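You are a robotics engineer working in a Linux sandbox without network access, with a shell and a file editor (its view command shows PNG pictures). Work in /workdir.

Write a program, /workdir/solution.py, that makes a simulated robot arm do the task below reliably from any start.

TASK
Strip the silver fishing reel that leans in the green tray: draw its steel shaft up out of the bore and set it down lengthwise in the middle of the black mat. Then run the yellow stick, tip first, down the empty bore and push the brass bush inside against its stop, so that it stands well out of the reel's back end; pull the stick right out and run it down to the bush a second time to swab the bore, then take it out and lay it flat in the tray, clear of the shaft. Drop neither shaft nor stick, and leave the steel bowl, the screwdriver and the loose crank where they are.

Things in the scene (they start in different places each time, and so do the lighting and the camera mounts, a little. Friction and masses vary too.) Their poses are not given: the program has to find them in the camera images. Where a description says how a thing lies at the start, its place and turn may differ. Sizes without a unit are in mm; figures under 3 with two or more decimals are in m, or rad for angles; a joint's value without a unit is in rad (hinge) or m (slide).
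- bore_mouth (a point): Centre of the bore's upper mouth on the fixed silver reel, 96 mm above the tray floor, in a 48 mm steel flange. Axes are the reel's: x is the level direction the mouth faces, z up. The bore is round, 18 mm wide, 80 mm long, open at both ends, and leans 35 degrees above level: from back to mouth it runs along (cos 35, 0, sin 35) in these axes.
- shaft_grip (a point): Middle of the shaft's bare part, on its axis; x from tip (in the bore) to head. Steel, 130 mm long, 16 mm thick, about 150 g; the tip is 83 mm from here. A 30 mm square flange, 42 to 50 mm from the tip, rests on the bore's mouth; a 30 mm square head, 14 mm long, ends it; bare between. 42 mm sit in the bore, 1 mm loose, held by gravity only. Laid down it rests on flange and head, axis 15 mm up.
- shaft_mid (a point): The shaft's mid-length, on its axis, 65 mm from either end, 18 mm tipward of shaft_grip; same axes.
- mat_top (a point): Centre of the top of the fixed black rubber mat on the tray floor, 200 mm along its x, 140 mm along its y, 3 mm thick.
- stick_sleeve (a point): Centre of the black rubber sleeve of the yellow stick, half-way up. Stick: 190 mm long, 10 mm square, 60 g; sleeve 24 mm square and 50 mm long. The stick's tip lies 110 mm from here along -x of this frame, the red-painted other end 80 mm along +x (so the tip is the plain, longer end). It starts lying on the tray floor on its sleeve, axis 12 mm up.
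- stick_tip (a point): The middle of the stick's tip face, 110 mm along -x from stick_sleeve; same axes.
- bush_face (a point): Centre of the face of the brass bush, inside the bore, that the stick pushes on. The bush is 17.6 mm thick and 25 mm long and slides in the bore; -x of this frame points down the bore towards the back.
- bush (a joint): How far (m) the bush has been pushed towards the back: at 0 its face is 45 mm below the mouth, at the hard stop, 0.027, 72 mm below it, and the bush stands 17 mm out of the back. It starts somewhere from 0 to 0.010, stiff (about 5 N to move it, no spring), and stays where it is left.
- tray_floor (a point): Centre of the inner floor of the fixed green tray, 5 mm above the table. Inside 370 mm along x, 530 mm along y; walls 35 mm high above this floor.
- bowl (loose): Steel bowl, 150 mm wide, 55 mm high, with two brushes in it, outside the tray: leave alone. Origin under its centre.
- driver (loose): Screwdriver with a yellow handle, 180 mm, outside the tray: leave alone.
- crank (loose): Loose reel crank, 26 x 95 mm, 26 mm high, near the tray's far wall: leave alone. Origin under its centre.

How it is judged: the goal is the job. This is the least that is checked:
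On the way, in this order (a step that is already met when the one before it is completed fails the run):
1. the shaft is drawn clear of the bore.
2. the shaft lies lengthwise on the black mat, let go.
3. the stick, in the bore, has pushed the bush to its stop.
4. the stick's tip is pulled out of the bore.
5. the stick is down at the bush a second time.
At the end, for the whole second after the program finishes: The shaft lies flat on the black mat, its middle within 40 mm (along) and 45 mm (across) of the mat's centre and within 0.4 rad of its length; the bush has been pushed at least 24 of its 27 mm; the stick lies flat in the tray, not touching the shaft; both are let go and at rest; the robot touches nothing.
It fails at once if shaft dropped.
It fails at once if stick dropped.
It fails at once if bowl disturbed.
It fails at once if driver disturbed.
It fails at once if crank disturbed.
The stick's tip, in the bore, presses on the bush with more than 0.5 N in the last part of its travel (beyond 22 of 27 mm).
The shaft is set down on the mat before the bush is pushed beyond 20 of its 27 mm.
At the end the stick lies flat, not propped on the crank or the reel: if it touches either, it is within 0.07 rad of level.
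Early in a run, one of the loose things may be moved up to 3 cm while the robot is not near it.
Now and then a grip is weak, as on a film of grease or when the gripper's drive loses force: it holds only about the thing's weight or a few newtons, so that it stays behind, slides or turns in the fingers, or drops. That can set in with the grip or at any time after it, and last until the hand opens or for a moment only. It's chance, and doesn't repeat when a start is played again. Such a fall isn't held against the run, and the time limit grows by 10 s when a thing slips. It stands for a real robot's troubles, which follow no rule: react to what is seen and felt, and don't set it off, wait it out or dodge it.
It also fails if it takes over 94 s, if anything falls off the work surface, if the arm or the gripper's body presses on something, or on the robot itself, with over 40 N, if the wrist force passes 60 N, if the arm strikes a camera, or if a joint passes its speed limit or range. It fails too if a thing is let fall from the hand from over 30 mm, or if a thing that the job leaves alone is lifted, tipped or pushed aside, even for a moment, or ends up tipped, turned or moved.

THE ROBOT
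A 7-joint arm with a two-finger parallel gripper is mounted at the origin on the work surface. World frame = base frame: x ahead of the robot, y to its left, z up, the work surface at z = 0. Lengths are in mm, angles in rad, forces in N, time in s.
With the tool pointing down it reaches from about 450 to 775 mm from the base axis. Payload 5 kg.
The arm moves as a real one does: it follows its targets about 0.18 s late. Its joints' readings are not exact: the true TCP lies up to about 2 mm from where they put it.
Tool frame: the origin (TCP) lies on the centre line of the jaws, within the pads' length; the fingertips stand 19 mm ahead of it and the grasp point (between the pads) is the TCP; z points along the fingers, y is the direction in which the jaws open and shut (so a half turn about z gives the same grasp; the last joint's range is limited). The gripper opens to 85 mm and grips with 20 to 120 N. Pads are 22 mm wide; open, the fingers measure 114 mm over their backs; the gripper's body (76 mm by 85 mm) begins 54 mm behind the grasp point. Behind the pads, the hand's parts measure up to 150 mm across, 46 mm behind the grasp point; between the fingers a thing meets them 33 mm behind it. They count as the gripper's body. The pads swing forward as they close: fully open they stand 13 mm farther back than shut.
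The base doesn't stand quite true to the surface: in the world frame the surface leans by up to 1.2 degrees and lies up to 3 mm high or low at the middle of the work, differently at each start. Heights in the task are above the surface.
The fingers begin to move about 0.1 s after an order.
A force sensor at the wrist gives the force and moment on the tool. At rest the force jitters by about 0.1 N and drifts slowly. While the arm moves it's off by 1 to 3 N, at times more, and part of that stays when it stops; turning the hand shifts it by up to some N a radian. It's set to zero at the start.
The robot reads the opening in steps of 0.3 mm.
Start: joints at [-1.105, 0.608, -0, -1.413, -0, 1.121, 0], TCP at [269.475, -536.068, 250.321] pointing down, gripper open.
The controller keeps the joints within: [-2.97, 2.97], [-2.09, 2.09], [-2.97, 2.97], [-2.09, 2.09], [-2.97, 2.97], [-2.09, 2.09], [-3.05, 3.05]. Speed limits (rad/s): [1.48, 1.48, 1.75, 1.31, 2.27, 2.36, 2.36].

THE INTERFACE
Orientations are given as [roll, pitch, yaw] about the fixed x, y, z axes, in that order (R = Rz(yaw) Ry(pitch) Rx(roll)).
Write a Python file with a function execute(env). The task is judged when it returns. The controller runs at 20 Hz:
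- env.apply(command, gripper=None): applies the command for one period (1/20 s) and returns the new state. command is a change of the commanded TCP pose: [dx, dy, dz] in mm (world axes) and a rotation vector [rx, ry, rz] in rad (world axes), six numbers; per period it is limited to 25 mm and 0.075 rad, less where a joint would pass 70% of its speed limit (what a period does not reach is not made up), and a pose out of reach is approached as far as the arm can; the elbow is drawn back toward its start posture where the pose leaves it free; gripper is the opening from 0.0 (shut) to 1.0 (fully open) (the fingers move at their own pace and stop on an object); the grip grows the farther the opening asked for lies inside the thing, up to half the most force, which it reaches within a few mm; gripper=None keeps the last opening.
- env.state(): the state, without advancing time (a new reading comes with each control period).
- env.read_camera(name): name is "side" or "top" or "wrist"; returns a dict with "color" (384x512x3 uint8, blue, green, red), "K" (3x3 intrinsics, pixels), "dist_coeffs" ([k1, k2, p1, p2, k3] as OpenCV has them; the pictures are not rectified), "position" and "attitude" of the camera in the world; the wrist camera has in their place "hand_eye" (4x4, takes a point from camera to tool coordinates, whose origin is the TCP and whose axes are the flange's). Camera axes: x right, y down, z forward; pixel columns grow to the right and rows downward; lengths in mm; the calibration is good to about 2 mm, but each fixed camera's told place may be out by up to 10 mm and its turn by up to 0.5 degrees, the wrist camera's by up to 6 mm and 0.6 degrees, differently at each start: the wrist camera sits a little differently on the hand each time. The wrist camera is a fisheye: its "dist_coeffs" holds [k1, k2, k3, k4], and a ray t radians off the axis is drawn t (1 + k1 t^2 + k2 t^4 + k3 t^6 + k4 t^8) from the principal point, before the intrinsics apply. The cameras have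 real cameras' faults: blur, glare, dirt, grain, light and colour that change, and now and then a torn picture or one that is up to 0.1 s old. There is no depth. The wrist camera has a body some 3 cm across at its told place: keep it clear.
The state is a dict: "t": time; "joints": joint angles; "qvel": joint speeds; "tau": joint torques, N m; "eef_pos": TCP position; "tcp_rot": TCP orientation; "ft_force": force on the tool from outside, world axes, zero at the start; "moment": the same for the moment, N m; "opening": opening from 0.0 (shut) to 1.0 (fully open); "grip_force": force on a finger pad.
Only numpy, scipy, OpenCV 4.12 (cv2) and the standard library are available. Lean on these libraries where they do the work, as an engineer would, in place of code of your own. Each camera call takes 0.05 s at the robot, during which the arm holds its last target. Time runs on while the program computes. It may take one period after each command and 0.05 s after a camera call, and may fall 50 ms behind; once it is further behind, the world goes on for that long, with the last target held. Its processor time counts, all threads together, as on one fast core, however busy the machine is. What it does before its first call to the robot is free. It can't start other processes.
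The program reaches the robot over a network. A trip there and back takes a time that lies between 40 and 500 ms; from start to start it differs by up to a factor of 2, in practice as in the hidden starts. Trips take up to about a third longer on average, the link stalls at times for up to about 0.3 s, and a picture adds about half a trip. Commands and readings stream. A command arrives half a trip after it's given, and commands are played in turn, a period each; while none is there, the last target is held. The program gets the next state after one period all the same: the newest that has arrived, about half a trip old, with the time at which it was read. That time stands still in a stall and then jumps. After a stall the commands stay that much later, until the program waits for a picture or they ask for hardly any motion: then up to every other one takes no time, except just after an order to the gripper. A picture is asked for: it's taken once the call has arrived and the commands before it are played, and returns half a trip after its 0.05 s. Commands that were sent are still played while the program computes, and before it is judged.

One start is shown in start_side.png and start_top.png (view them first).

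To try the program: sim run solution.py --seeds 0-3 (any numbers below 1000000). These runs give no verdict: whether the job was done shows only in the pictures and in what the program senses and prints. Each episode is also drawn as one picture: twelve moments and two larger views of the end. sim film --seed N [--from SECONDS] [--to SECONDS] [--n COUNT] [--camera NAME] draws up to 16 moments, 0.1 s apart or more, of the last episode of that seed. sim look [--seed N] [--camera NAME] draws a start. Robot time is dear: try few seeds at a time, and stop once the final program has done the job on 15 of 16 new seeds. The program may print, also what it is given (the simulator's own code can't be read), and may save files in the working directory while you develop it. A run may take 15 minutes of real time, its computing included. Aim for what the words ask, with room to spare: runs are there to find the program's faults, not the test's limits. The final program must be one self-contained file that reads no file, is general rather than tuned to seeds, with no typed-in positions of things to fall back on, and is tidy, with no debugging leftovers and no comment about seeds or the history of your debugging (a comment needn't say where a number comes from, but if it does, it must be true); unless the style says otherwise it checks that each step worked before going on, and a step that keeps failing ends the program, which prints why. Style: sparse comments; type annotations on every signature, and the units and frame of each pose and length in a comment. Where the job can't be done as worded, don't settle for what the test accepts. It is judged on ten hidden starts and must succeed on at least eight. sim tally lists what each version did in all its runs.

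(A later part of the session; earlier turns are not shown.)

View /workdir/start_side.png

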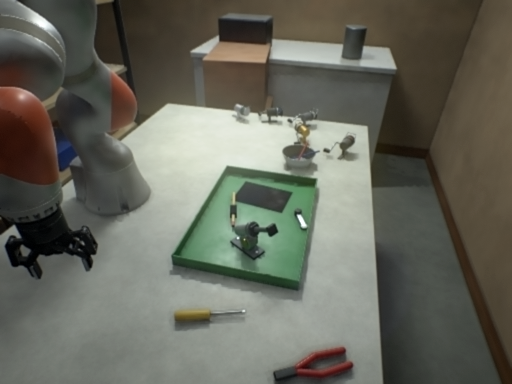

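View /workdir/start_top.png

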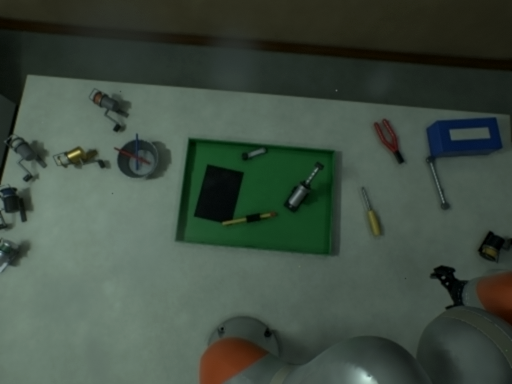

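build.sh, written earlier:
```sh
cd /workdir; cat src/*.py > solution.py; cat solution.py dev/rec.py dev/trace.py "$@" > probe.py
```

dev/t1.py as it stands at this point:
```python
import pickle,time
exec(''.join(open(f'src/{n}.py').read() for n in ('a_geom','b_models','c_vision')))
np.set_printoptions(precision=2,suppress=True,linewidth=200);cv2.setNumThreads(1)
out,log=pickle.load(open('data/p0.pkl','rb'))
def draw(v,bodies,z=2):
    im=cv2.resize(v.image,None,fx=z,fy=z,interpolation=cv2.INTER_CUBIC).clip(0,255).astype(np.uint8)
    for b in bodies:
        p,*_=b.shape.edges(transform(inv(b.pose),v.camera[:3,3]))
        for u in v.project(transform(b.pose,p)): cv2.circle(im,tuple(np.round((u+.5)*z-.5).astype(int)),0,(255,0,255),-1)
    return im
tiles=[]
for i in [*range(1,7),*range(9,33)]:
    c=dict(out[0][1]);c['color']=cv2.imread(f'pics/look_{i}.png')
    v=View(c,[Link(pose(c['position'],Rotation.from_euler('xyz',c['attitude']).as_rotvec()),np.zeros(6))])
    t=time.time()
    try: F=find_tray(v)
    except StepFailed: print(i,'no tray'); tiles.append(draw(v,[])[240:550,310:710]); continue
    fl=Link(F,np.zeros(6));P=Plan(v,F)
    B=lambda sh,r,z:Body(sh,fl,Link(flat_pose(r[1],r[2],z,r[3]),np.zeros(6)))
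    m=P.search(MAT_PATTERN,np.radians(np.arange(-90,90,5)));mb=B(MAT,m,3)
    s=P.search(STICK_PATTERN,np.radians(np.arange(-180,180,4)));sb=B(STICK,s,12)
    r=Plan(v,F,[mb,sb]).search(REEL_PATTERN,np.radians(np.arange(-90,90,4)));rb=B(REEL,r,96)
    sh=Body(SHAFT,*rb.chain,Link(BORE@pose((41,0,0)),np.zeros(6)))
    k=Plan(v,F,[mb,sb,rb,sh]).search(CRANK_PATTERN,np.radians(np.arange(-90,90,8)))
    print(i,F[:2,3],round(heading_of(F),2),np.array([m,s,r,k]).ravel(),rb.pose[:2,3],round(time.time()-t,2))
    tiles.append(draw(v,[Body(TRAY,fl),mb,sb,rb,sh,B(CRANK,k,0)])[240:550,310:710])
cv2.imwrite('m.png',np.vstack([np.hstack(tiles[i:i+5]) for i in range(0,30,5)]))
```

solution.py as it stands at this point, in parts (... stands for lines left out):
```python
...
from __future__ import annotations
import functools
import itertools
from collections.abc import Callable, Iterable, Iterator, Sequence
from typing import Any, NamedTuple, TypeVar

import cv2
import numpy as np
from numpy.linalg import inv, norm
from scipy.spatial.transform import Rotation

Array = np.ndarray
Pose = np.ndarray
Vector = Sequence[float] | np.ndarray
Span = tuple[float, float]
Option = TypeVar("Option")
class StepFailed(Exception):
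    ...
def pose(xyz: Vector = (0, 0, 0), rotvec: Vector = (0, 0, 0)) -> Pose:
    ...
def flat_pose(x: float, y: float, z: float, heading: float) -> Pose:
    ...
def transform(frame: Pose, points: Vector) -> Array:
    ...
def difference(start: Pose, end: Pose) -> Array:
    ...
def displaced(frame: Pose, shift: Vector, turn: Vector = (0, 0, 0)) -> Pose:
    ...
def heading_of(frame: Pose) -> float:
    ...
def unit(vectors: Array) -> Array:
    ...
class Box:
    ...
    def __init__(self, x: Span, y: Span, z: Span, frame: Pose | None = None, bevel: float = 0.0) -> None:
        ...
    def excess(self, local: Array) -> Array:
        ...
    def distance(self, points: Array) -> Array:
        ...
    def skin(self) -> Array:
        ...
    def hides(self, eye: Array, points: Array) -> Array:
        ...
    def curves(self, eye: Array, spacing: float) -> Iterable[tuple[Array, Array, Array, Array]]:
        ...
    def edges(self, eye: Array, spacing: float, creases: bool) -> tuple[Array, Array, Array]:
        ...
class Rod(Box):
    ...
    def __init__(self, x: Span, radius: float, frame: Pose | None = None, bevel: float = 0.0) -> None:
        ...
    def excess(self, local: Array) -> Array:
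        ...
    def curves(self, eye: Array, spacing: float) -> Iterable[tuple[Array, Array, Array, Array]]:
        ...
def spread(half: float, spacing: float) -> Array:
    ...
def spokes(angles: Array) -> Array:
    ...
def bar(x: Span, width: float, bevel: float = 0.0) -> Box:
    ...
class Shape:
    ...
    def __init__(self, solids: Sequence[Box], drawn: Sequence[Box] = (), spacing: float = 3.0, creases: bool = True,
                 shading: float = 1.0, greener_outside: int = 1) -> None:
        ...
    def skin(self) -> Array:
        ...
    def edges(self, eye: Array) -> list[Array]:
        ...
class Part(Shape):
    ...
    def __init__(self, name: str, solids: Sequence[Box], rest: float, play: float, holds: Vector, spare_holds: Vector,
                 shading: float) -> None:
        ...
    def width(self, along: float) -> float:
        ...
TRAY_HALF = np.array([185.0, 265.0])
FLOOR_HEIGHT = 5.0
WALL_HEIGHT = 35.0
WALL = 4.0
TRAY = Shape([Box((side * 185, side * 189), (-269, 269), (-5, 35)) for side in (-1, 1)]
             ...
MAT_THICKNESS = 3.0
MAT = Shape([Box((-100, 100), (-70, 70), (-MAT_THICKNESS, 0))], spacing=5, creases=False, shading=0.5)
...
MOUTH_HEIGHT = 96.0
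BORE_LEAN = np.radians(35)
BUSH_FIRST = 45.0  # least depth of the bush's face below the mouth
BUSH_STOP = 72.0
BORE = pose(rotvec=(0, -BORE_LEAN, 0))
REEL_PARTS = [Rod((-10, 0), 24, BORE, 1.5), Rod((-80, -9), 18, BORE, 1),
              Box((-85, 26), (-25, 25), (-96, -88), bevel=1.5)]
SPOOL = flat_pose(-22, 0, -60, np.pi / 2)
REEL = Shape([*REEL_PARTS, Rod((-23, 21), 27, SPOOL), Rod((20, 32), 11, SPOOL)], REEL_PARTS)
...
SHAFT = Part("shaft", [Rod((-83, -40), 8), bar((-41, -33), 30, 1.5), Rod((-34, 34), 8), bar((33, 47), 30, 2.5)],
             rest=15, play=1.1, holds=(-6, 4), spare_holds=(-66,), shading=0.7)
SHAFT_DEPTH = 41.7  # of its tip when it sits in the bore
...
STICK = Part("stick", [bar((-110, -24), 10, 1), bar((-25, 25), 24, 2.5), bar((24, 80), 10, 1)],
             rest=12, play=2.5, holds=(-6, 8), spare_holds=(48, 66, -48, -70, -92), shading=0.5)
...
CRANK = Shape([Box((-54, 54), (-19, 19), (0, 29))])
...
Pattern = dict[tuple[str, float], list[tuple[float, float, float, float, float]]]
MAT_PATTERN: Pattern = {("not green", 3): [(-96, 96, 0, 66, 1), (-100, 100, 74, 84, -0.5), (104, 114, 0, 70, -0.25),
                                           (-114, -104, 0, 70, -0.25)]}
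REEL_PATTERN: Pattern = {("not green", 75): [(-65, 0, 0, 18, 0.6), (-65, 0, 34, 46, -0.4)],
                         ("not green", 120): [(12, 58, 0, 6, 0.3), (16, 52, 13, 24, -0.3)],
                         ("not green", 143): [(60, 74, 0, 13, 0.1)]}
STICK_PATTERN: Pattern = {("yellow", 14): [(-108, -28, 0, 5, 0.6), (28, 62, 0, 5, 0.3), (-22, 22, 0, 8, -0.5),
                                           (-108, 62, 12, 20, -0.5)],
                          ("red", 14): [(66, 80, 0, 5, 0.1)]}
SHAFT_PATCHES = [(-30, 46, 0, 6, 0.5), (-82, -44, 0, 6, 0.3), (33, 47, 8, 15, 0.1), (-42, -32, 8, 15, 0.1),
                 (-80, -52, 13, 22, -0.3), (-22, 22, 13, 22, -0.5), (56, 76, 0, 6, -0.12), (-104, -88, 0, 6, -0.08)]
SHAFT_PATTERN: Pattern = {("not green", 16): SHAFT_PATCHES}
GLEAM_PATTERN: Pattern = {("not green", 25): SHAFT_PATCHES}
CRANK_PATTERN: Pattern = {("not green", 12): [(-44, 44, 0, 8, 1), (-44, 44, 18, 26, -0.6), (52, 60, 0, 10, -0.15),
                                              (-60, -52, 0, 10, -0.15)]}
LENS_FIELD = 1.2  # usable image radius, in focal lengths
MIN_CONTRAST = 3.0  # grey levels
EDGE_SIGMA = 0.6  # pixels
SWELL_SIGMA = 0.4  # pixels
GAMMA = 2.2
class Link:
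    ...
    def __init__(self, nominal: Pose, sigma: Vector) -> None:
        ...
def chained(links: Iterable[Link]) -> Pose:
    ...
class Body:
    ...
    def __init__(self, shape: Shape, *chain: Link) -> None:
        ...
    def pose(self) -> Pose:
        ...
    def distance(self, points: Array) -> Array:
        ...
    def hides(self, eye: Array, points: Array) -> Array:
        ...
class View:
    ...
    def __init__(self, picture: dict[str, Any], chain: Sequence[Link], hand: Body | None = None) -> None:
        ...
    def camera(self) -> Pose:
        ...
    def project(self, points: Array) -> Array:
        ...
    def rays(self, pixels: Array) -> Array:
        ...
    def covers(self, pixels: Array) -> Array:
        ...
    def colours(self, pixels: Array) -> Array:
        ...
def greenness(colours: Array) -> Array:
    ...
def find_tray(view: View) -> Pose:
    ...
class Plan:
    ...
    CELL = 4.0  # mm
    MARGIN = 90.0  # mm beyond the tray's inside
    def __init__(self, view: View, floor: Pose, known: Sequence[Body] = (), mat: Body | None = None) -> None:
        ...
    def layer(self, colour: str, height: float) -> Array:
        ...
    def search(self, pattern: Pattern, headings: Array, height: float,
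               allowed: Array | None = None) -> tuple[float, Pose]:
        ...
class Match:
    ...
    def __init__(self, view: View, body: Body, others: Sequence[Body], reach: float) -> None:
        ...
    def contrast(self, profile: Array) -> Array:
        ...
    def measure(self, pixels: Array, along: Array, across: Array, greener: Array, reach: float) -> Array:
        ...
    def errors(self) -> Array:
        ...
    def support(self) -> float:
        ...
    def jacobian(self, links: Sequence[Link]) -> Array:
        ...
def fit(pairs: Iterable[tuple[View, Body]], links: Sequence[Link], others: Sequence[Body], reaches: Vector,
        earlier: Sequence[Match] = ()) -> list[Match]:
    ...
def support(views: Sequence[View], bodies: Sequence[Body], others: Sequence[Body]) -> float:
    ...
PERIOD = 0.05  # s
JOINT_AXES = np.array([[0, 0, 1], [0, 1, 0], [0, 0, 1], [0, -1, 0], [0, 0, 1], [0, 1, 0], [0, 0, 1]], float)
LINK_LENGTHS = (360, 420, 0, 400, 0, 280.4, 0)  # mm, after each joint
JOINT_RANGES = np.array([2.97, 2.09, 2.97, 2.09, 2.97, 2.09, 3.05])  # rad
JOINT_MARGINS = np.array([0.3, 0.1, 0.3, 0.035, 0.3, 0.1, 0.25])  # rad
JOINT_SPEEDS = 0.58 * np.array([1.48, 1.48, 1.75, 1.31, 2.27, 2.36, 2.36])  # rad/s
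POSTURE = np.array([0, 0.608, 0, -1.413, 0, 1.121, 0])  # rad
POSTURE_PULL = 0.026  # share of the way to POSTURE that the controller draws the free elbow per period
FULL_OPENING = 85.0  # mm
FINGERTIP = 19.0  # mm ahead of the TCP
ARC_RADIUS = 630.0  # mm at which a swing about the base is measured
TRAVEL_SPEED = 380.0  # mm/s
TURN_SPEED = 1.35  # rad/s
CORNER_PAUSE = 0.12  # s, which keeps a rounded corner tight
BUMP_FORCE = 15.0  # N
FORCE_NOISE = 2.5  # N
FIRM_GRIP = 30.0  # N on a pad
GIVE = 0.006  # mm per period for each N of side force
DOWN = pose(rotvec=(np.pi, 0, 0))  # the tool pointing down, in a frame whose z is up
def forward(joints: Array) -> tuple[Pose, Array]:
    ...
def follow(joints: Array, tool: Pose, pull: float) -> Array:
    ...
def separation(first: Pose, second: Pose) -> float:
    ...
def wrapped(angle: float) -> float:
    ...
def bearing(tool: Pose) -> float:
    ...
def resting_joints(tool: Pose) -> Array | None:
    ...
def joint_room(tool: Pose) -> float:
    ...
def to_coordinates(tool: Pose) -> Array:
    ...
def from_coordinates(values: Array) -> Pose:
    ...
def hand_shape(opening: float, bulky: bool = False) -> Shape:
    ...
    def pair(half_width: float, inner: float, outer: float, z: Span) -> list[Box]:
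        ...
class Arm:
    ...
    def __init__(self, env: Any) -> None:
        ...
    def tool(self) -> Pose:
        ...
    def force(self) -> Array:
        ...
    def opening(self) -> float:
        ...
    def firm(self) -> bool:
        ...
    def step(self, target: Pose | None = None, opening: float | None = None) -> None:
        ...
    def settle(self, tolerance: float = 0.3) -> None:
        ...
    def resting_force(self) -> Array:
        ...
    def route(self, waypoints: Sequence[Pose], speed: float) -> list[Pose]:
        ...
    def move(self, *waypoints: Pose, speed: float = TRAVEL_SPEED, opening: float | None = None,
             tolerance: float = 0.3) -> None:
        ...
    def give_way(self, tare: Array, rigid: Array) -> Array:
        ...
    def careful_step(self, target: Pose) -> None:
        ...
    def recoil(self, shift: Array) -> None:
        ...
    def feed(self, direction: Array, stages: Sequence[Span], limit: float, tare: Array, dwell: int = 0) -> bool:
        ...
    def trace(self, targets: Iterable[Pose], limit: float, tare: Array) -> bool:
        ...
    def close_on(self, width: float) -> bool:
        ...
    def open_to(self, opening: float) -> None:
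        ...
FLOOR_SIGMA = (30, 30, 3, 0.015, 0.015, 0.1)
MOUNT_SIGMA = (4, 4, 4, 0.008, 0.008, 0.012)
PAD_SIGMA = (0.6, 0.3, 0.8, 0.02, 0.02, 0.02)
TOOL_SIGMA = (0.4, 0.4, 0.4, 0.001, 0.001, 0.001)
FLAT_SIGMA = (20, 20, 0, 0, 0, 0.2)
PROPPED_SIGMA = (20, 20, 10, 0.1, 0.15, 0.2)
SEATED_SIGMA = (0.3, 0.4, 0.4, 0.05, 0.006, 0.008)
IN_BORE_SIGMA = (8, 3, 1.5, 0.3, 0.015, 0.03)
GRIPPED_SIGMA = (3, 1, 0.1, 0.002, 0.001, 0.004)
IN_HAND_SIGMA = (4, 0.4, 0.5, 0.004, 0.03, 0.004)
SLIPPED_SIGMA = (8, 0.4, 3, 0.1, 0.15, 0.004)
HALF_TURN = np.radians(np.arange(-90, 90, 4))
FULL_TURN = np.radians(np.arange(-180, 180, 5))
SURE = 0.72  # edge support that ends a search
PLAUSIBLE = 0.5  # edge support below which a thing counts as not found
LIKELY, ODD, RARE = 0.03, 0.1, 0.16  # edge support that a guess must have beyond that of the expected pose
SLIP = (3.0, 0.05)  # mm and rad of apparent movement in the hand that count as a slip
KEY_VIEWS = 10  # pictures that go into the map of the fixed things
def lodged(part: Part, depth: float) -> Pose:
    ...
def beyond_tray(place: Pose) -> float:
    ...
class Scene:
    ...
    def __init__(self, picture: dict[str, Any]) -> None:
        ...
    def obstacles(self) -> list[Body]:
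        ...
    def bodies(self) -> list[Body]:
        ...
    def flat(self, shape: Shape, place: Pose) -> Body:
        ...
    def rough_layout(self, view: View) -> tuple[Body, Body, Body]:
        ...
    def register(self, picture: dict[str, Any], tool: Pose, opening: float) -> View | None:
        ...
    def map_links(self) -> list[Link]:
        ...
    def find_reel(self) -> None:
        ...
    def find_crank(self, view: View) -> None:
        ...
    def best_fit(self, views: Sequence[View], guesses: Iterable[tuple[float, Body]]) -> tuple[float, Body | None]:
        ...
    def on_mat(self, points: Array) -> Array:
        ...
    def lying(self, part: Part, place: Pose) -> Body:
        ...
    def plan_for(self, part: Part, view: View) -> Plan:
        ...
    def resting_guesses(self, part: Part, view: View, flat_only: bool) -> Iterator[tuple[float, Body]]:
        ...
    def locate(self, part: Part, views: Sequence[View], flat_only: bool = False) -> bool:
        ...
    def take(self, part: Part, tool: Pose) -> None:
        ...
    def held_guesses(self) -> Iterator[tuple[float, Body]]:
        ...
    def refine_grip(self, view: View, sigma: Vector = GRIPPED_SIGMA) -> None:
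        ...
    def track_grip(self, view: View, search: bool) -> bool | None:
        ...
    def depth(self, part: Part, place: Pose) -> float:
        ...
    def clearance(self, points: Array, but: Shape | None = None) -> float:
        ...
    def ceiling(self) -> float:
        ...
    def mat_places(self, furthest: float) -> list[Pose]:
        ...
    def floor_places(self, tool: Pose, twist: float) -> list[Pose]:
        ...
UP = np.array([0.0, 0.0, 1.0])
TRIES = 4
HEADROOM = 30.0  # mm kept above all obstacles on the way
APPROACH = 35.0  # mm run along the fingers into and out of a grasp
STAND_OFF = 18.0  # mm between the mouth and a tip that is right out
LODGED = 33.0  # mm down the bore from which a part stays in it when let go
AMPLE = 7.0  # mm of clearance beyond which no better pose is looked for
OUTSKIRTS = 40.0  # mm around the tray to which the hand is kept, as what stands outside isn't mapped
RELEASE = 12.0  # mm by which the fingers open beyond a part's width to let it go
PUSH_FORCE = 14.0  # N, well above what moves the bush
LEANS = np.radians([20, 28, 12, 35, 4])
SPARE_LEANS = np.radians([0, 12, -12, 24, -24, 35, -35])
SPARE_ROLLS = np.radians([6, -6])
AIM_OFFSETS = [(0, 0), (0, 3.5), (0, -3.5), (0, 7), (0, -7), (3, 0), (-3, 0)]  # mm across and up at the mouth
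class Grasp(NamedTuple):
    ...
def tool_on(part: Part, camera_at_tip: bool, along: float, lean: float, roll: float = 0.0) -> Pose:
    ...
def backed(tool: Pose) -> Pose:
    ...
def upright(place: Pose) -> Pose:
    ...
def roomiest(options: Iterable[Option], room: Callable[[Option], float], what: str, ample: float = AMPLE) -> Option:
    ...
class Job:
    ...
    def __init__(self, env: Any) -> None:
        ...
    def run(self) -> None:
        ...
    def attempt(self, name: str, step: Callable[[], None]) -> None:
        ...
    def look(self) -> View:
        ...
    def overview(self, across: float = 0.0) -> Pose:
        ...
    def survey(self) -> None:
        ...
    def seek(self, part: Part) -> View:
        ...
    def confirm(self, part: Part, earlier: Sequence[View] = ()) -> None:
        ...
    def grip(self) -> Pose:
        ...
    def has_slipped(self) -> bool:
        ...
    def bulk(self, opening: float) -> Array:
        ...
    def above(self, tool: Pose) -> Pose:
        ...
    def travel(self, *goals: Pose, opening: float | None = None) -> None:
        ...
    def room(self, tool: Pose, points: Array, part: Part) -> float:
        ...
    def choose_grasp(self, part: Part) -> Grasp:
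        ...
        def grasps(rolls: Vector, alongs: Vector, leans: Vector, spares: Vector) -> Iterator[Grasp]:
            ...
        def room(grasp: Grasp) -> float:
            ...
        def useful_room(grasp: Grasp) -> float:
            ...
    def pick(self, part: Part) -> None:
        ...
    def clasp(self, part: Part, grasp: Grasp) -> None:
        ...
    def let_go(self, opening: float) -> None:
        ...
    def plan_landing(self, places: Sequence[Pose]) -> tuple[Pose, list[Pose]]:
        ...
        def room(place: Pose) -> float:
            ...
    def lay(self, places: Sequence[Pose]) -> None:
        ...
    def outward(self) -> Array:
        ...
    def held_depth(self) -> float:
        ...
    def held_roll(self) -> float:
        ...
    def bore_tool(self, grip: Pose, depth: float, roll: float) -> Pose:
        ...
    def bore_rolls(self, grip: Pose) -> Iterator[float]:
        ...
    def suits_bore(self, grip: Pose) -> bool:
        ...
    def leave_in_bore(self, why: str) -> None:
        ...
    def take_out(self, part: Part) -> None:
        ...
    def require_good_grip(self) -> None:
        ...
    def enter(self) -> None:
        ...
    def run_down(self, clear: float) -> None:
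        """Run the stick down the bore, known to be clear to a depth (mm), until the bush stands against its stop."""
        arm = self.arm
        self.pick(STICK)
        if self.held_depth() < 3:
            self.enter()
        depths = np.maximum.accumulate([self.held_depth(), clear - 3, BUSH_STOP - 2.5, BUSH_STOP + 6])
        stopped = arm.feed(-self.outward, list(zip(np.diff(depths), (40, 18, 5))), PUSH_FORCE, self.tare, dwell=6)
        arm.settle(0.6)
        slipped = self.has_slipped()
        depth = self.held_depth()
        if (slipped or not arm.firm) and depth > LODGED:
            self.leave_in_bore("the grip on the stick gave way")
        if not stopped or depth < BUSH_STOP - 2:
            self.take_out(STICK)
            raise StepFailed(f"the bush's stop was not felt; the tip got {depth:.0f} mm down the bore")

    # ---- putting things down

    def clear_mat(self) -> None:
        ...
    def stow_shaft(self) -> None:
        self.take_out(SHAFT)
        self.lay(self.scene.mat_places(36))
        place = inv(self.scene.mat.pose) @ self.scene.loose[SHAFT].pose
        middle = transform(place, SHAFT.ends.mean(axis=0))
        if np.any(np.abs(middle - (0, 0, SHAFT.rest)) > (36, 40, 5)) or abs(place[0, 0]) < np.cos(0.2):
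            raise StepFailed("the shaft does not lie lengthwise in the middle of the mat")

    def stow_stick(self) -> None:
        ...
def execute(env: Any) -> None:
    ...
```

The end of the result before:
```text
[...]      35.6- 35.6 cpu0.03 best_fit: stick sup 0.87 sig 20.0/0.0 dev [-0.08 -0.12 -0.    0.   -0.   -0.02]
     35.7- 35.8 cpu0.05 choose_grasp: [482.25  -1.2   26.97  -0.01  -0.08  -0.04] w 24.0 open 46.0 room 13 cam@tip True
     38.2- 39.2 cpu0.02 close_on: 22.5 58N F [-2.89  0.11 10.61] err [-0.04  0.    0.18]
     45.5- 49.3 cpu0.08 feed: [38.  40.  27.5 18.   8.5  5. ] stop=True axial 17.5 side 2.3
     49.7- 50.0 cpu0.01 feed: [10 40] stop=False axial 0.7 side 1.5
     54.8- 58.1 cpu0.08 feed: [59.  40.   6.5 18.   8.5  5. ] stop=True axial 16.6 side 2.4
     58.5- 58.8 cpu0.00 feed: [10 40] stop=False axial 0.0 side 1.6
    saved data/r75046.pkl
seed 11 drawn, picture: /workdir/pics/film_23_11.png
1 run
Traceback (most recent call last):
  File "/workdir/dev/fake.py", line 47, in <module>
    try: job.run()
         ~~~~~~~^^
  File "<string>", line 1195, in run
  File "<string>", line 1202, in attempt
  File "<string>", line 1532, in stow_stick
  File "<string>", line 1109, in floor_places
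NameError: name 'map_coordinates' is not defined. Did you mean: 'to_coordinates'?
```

```bash
cd /workdir; python3 - <<'E'
exec(open('/tmp/ed.py').read())
sub('src/a_geom.py',("from scipy.spatial","from scipy.ndimage import map_coordinates\nfrom scipy.spatial"))
sub('src/f_job.py',
('''mm down the bore")

''','''mm down the bore")
        print(f"the bush is against its stop, with the tip {depth:.1f} mm down the bore")

'''),
('''in the middle of the mat")
''','''in the middle of the mat")
        print(f"the shaft lies on the mat, {norm(middle[:2]):.0f} mm from its centre")
'''))
E
cat > dev/lint.py <<'E'
import ast,re,builtins,symtable
s=open('solution.py').read();t=ast.parse(s);top=symtable.symtable(s,'s','exec')
G={x.get_name() for x in top.get_symbols() if x.is_assigned() or x.is_imported() or x.is_namespace()}|set(dir(builtins))
def walk(b):
    for x in b.get_symbols():
        if x.is_global() and x.get_name() not in G: print('undefined',x.get_name())
    for c in b.get_children(): walk(c)
walk(top)
names=(G-set(dir(builtins)))|{n.name for n in ast.walk(t) if isinstance(n,ast.FunctionDef)}|set(re.findall(r'self\.(\w+)',s))
for n in names:
    if len(re.findall(r'\b'+n+r'\b',s))<2: print('unused',n)
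for f in ast.walk(t):
    if isinstance(f,ast.FunctionDef):
        a=f.args.args+f.args.kwonlyargs+([f.args.vararg] if f.args.vararg else [])
        if not f.returns or any(not x.annotation and x.arg!='self' for x in a): print('annot',f.name)
        L={n.id for n in ast.walk(f) if isinstance(n,ast.Name) and isinstance(n.ctx,ast.Load)}
        for v in ({n.id for n in ast.walk(f) if isinstance(n,ast.Name)}|{x.arg for x in a})-L-{'_','self'}: print('unused local',f.name,v)
E
sh dev/build.sh; python3 dev/lint.py; python3 dev/fake.py 2 '[*range(1,7),*range(9,33)]' | cut -c1-170; python3 --version
```

```text
unused execute
unused annotations
the shaft lies on the mat, 0 mm from its centre
the bush is against its stop, with the tip 72.5 mm down the bore
the bush is against its stop, with the tip 72.5 mm down the bore
1 t 57 jroom [0.23 0.29] q6 0.28 v 0.58 step 0.92 clear 6.0 19.3 shaft [('sh', 22, 0, 0.0), ('st', 27, 1, 0.0)] [-0. -0.] True 29
the shaft lies on the mat, 0 mm from its centre
the bush is against its stop, with the tip 72.5 mm down the bore
the bush is against its stop, with the tip 72.5 mm down the bore
2 t 57 jroom [0.26 0.41] q6 0.45 v 0.58 step 0.93 clear 6.0 18.5 shaft [('sh', 22, 0, 0.0), ('st', 61, 1, 0.0)] [ 0. -0.] True 42
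the shaft lies on the mat, 0 mm from its centre
the bush is against its stop, with the tip 72.5 mm down the bore
the bush is against its stop, with the tip 72.5 mm down the bore
3 t 56 jroom [0.25 0.36] q6 0.28 v 0.55 step 0.92 clear 6.0 18.5 shaft [('sh', 22, 0, 0.0), ('st', 20, 1, 0.0)] [-0.  0.] True 36
the shaft lies on the mat, 0 mm from its centre
the bush is against its stop, with the tip 72.5 mm down the bore
the bush is against its stop, with the tip 72.5 mm down the bore
4 t 56 jroom [0.24 0.27] q6 0.58 v 0.58 step 0.92 clear 6.0 18.8 shaft [('sh', 22, 0, 0.0), ('st', 44, 1, 0.0)] [-0.  0.] True 33
the shaft lies on the mat, 0 mm from its centre
the bush is against its stop, with the tip 72.5 mm down the bore
the bush is against its stop, with the tip 72.5 mm down the bore
5 t 56 jroom [0.22 0.41] q6 0.32 v 0.60 step 0.92 clear 6.0 18.7 shaft [('sh', 22, 0, 0.0), ('st', 32, 1, 0.0)] [0. 0.] True 32
the shaft lies on the mat, 14 mm from its centre
the bush is against its stop, with the tip 72.5 mm down the bore
the bush is against its stop, with the tip 72.5 mm down the bore
6 t 56 jroom [0.3  0.34] q6 0.56 v 0.59 step 0.92 clear 6.0 18.6 shaft [('sh', 22, 0, 0.0), ('st', 28, 1, 0.0)] [-10. -10.] True 32
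the shaft lies on the mat, 0 mm from its centre
the bush is against its stop, with the tip 72.5 mm down the bore
the bush is against its stop, with the tip 72.5 mm down the bore
9 t 57 jroom [0.08 0.55] q6 0.34 v 0.63 step 0.92 clear 6.0 19.3 shaft [('sh', 22, 0, 0.0), ('st', 14, 1, 0.0)] [ 0. -0.] True 53
the shaft lies on the mat, 0 mm from its centre
the bush is against its stop, with the tip 72.5 mm down the bore
the bush is against its stop, with the tip 72.5 mm down the bore
10 t 58 jroom [0.15 1.57] q6 0.54 v 0.47 step 0.92 clear 6.0 19.2 shaft [('sh', 22, 0, 0.0), ('st', 12, 1, 0.1)] [0. 0.] True 33
the shaft lies on the mat, 0 mm from its centre
the bush is against its stop, with the tip 72.5 mm down the bore
the bush is against its stop, with the tip 72.5 mm down the bore
11 t 70 jroom [0.3  0.37] q6 0.35 v 0.60 step 0.92 clear 6.0 17.2 stick [('st', 51, 1, 0.0), ('sh', 22, 0, 0.0), ('st', 9, 1, 0.0)] [ 0. -0.] True 33
the shaft lies on the mat, 0 mm from its centre
the bush is against its stop, with the tip 72.5 mm down the bore
the bush is against its stop, with the tip 72.5 mm down the bore
12 t 57 jroom [0.23 0.37] q6 0.49 v 0.59 step 0.92 clear 6.0 19.5 shaft [('sh', 22, 0, 0.0), ('st', 78, 1, 0.0)] [-0.  0.] True 31
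the shaft lies on the mat, 0 mm from its centre
the bush is against its stop, with the tip 72.5 mm down the bore
the bush is against its stop, with the tip 72.5 mm down the bore
13 t 56 jroom [0.29 0.27] q6 0.56 v 0.59 step 0.93 clear 6.0 18.5 shaft [('sh', 22, 0, 0.0), ('st', 19, 1, 0.0)] [0. 0.] True 35
the shaft lies on the mat, 0 mm from its centre
the bush is against its stop, with the tip 72.5 mm down the bore
the bush is against its stop, with the tip 72.5 mm down the bore
14 t 72 jroom [0.24 0.43] q6 0.60 v 0.58 step 0.91 clear 6.0 18.4 stick [('st', 44, 1, 0.0), ('sh', 22, 0, 0.0), ('st', 27, 1, 0.0)] [ 0. -0.] True 29
the shaft lies on the mat, 0 mm from its centre
the bush is against its stop, with the tip 72.5 mm down the bore
the bush is against its stop, with the tip 72.5 mm down the bore
15 t 56 jroom [0.25 0.34] q6 0.62 v 0.58 step 0.92 clear 6.0 18.8 shaft [('sh', 22, 0, 0.0), ('st', 45, 1, 0.0)] [ 0. -0.] True 28
the shaft lies on the mat, 0 mm from its centre
the bush is against its stop, with the tip 72.5 mm down the bore
the bush is against its stop, with the tip 72.5 mm down the bore
16 t 56 jroom [0.17 0.42] q6 0.32 v 0.58 step 0.92 clear 6.0 19.1 shaft [('sh', 22, 0, 0.0), ('st', 48, 1, 0.0)] [0. 0.] True 35
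the shaft lies on the mat, 0 mm from its centre
the bush is against its stop, with the tip 72.5 mm down the bore
the bush is against its stop, with the tip 72.5 mm down the bore
17 t 57 jroom [0.06 0.35] q6 0.39 v 0.58 step 0.93 clear 6.0 18.9 shaft [('sh', 22, 0, 0.0), ('st', 41, 1, 0.0)] [0. 0.] True 38
the shaft lies on the mat, 0 mm from its centre
the bush is against its stop, with the tip 72.5 mm down the bore
the bush is against its stop, with the tip 72.5 mm down the bore
18 t 57 jroom [0.1  0.67] q6 0.36 v 0.59 step 0.92 clear 5.8 27.1 1 [('sh', 22, 0, 0.0), ('st', 8, 1, 0.1)] [-0.  0.] True 38
the shaft lies on the mat, 0 mm from its centre
the bush is against its stop, with the tip 72.5 mm down the bore
the bush is against its stop, with the tip 72.5 mm down the bore
19 t 57 jroom [0.33 0.68] q6 0.32 v 0.58 step 0.92 clear 6.0 18.5 shaft [('sh', 22, 0, 0.0), ('st', 7, 1, 0.1)] [ 0. -0.] True 29
the shaft lies on the mat, 0 mm from its centre
the bush is against its stop, with the tip 72.5 mm down the bore
the bush is against its stop, with the tip 72.5 mm down the bore
20 t 57 jroom [0.26 0.36] q6 0.51 v 0.59 step 0.93 clear 6.0 19.2 shaft [('sh', 22, 0, 0.0), ('st', 34, 1, 0.0)] [-0.  0.] True 31
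the shaft lies on the mat, 15 mm from its centre
the bush is against its stop, with the tip 72.5 mm down the bore
the bush is against its stop, with the tip 72.5 mm down the bore
21 t 58 jroom [0.05 0.95] q6 0.33 v 0.58 step 0.92 clear 6.0 18.6 shaft [('sh', 22, 0, 0.0), ('st', 14, 1, 0.1)] [ -0. -15.] True 40
the shaft lies on the mat, 0 mm from its centre
the bush is against its stop, with the tip 72.5 mm down the bore
the bush is against its stop, with the tip 72.5 mm down the bore
22 t 57 jroom [0.19 0.73] q6 0.30 v 0.58 step 0.92 clear 5.3 24.3 5 [('sh', 22, 0, 0.0), ('st', 5, 1, 0.3)] [0. 0.] True 37
the shaft lies on the mat, 0 mm from its centre
the bush is against its stop, with the tip 72.5 mm down the bore
the bush is against its stop, with the tip 72.5 mm down the bore
23 t 57 jroom [0.17 0.32] q6 0.46 v 0.58 step 0.92 clear 6.0 19.0 shaft [('sh', 22, 0, 0.0), ('st', 33, 1, 0.0)] [0. 0.] True 31
the shaft lies on the mat, 0 mm from its centre
the bush is against its stop, with the tip 72.5 mm down the bore
the bush is against its stop, with the tip 72.5 mm down the bore
24 t 57 jroom [0.25 0.19] q6 0.39 v 0.59 step 0.92 clear 6.0 18.6 shaft [('sh', 22, 0, 0.0), ('st', 29, 1, 0.0)] [ 0. -0.] True 30
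the shaft lies on the mat, 0 mm from its centre
the bush is against its stop, with the tip 72.5 mm down the bore
the bush is against its stop, with the tip 72.5 mm down the bore
25 t 57 jroom [0.1  0.36] q6 0.27 v 0.59 step 0.92 clear 6.0 19.2 shaft [('sh', 22, 0, 0.0), ('st', 10, 1, 0.0)] [-0.  0.] True 32
the shaft lies on the mat, 0 mm from its centre
the bush is against its stop, with the tip 72.5 mm down the bore
the bush is against its stop, with the tip 72.5 mm down the bore
26 t 56 jroom [0.28 0.24] q6 0.30 v 0.45 step 0.92 clear 6.0 18.8 shaft [('sh', 22, 0, 0.0), ('st', 17, 1, 0.0)] [0. 0.] True 36
the shaft lies on the mat, 0 mm from its centre
the bush is against its stop, with the tip 72.5 mm down the bore
the bush is against its stop, with the tip 72.5 mm down the bore
27 t 56 jroom [0.37 0.28] q6 0.53 v 0.58 step 0.93 clear 6.0 19.0 shaft [('sh', 22, 0, 0.0), ('st', 13, 1, 0.0)] [ 0. -0.] True 32
the shaft lies on the mat, 0 mm from its centre
the bush is against its stop, with the tip 72.5 mm down the bore
the bush is against its stop, with the tip 72.5 mm down the bore
28 t 56 jroom [0.35 0.32] q6 0.62 v 0.59 step 0.92 clear 6.0 19.1 shaft [('sh', 22, 0, 0.0), ('st', 18, 1, 0.0)] [0. 0.] True 35
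the shaft lies on the mat, 0 mm from its centre
the bush is against its stop, with the tip 72.5 mm down the bore
the bush is against its stop, with the tip 72.5 mm down the bore
29 t 57 jroom [0.36 0.78] q6 0.38 v 0.59 step 0.92 clear 6.0 18.5 shaft [('sh', 22, 0, 0.0), ('st', 8, 1, 0.1)] [-0. -0.] True 34
the shaft lies on the mat, 0 mm from its centre
the bush is against its stop, with the tip 72.5 mm down the bore
the bush is against its stop, with the tip 72.5 mm down the bore
30 t 70 jroom [0.12 0.54] q6 0.44 v 0.59 step 0.92 clear 6.0 17.0 stick [('st', 51, 1, 0.0), ('sh', 22, 0, 0.0), ('st', 29, 1, 0.0)] [0. 0.] True 40
the shaft lies on the mat, 0 mm from its centre
the bush is against its stop, with the tip 72.5 mm down the bore
the bush is against its stop, with the tip 72.5 mm down the bore
31 t 57 jroom [0.08 0.13] q6 0.29 v 0.58 step 0.92 clear 6.0 18.5 shaft [('sh', 22, 0, 0.0), ('st', 19, 1, 0.0)] [-0. -0.] True 37
the shaft lies on the mat, 0 mm from its centre
the bush is against its stop, with the tip 72.5 mm down the bore
the bush is against its stop, with the tip 72.5 mm down the bore
32 t 57 jroom [0.08 0.38] q6 0.25 v 0.58 step 0.92 clear 6.0 18.7 shaft [('sh', 22, 0, 0.0), ('st', 23, 1, 0.0)] [ 0. -0.] True 31
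Python 3.13.15
```

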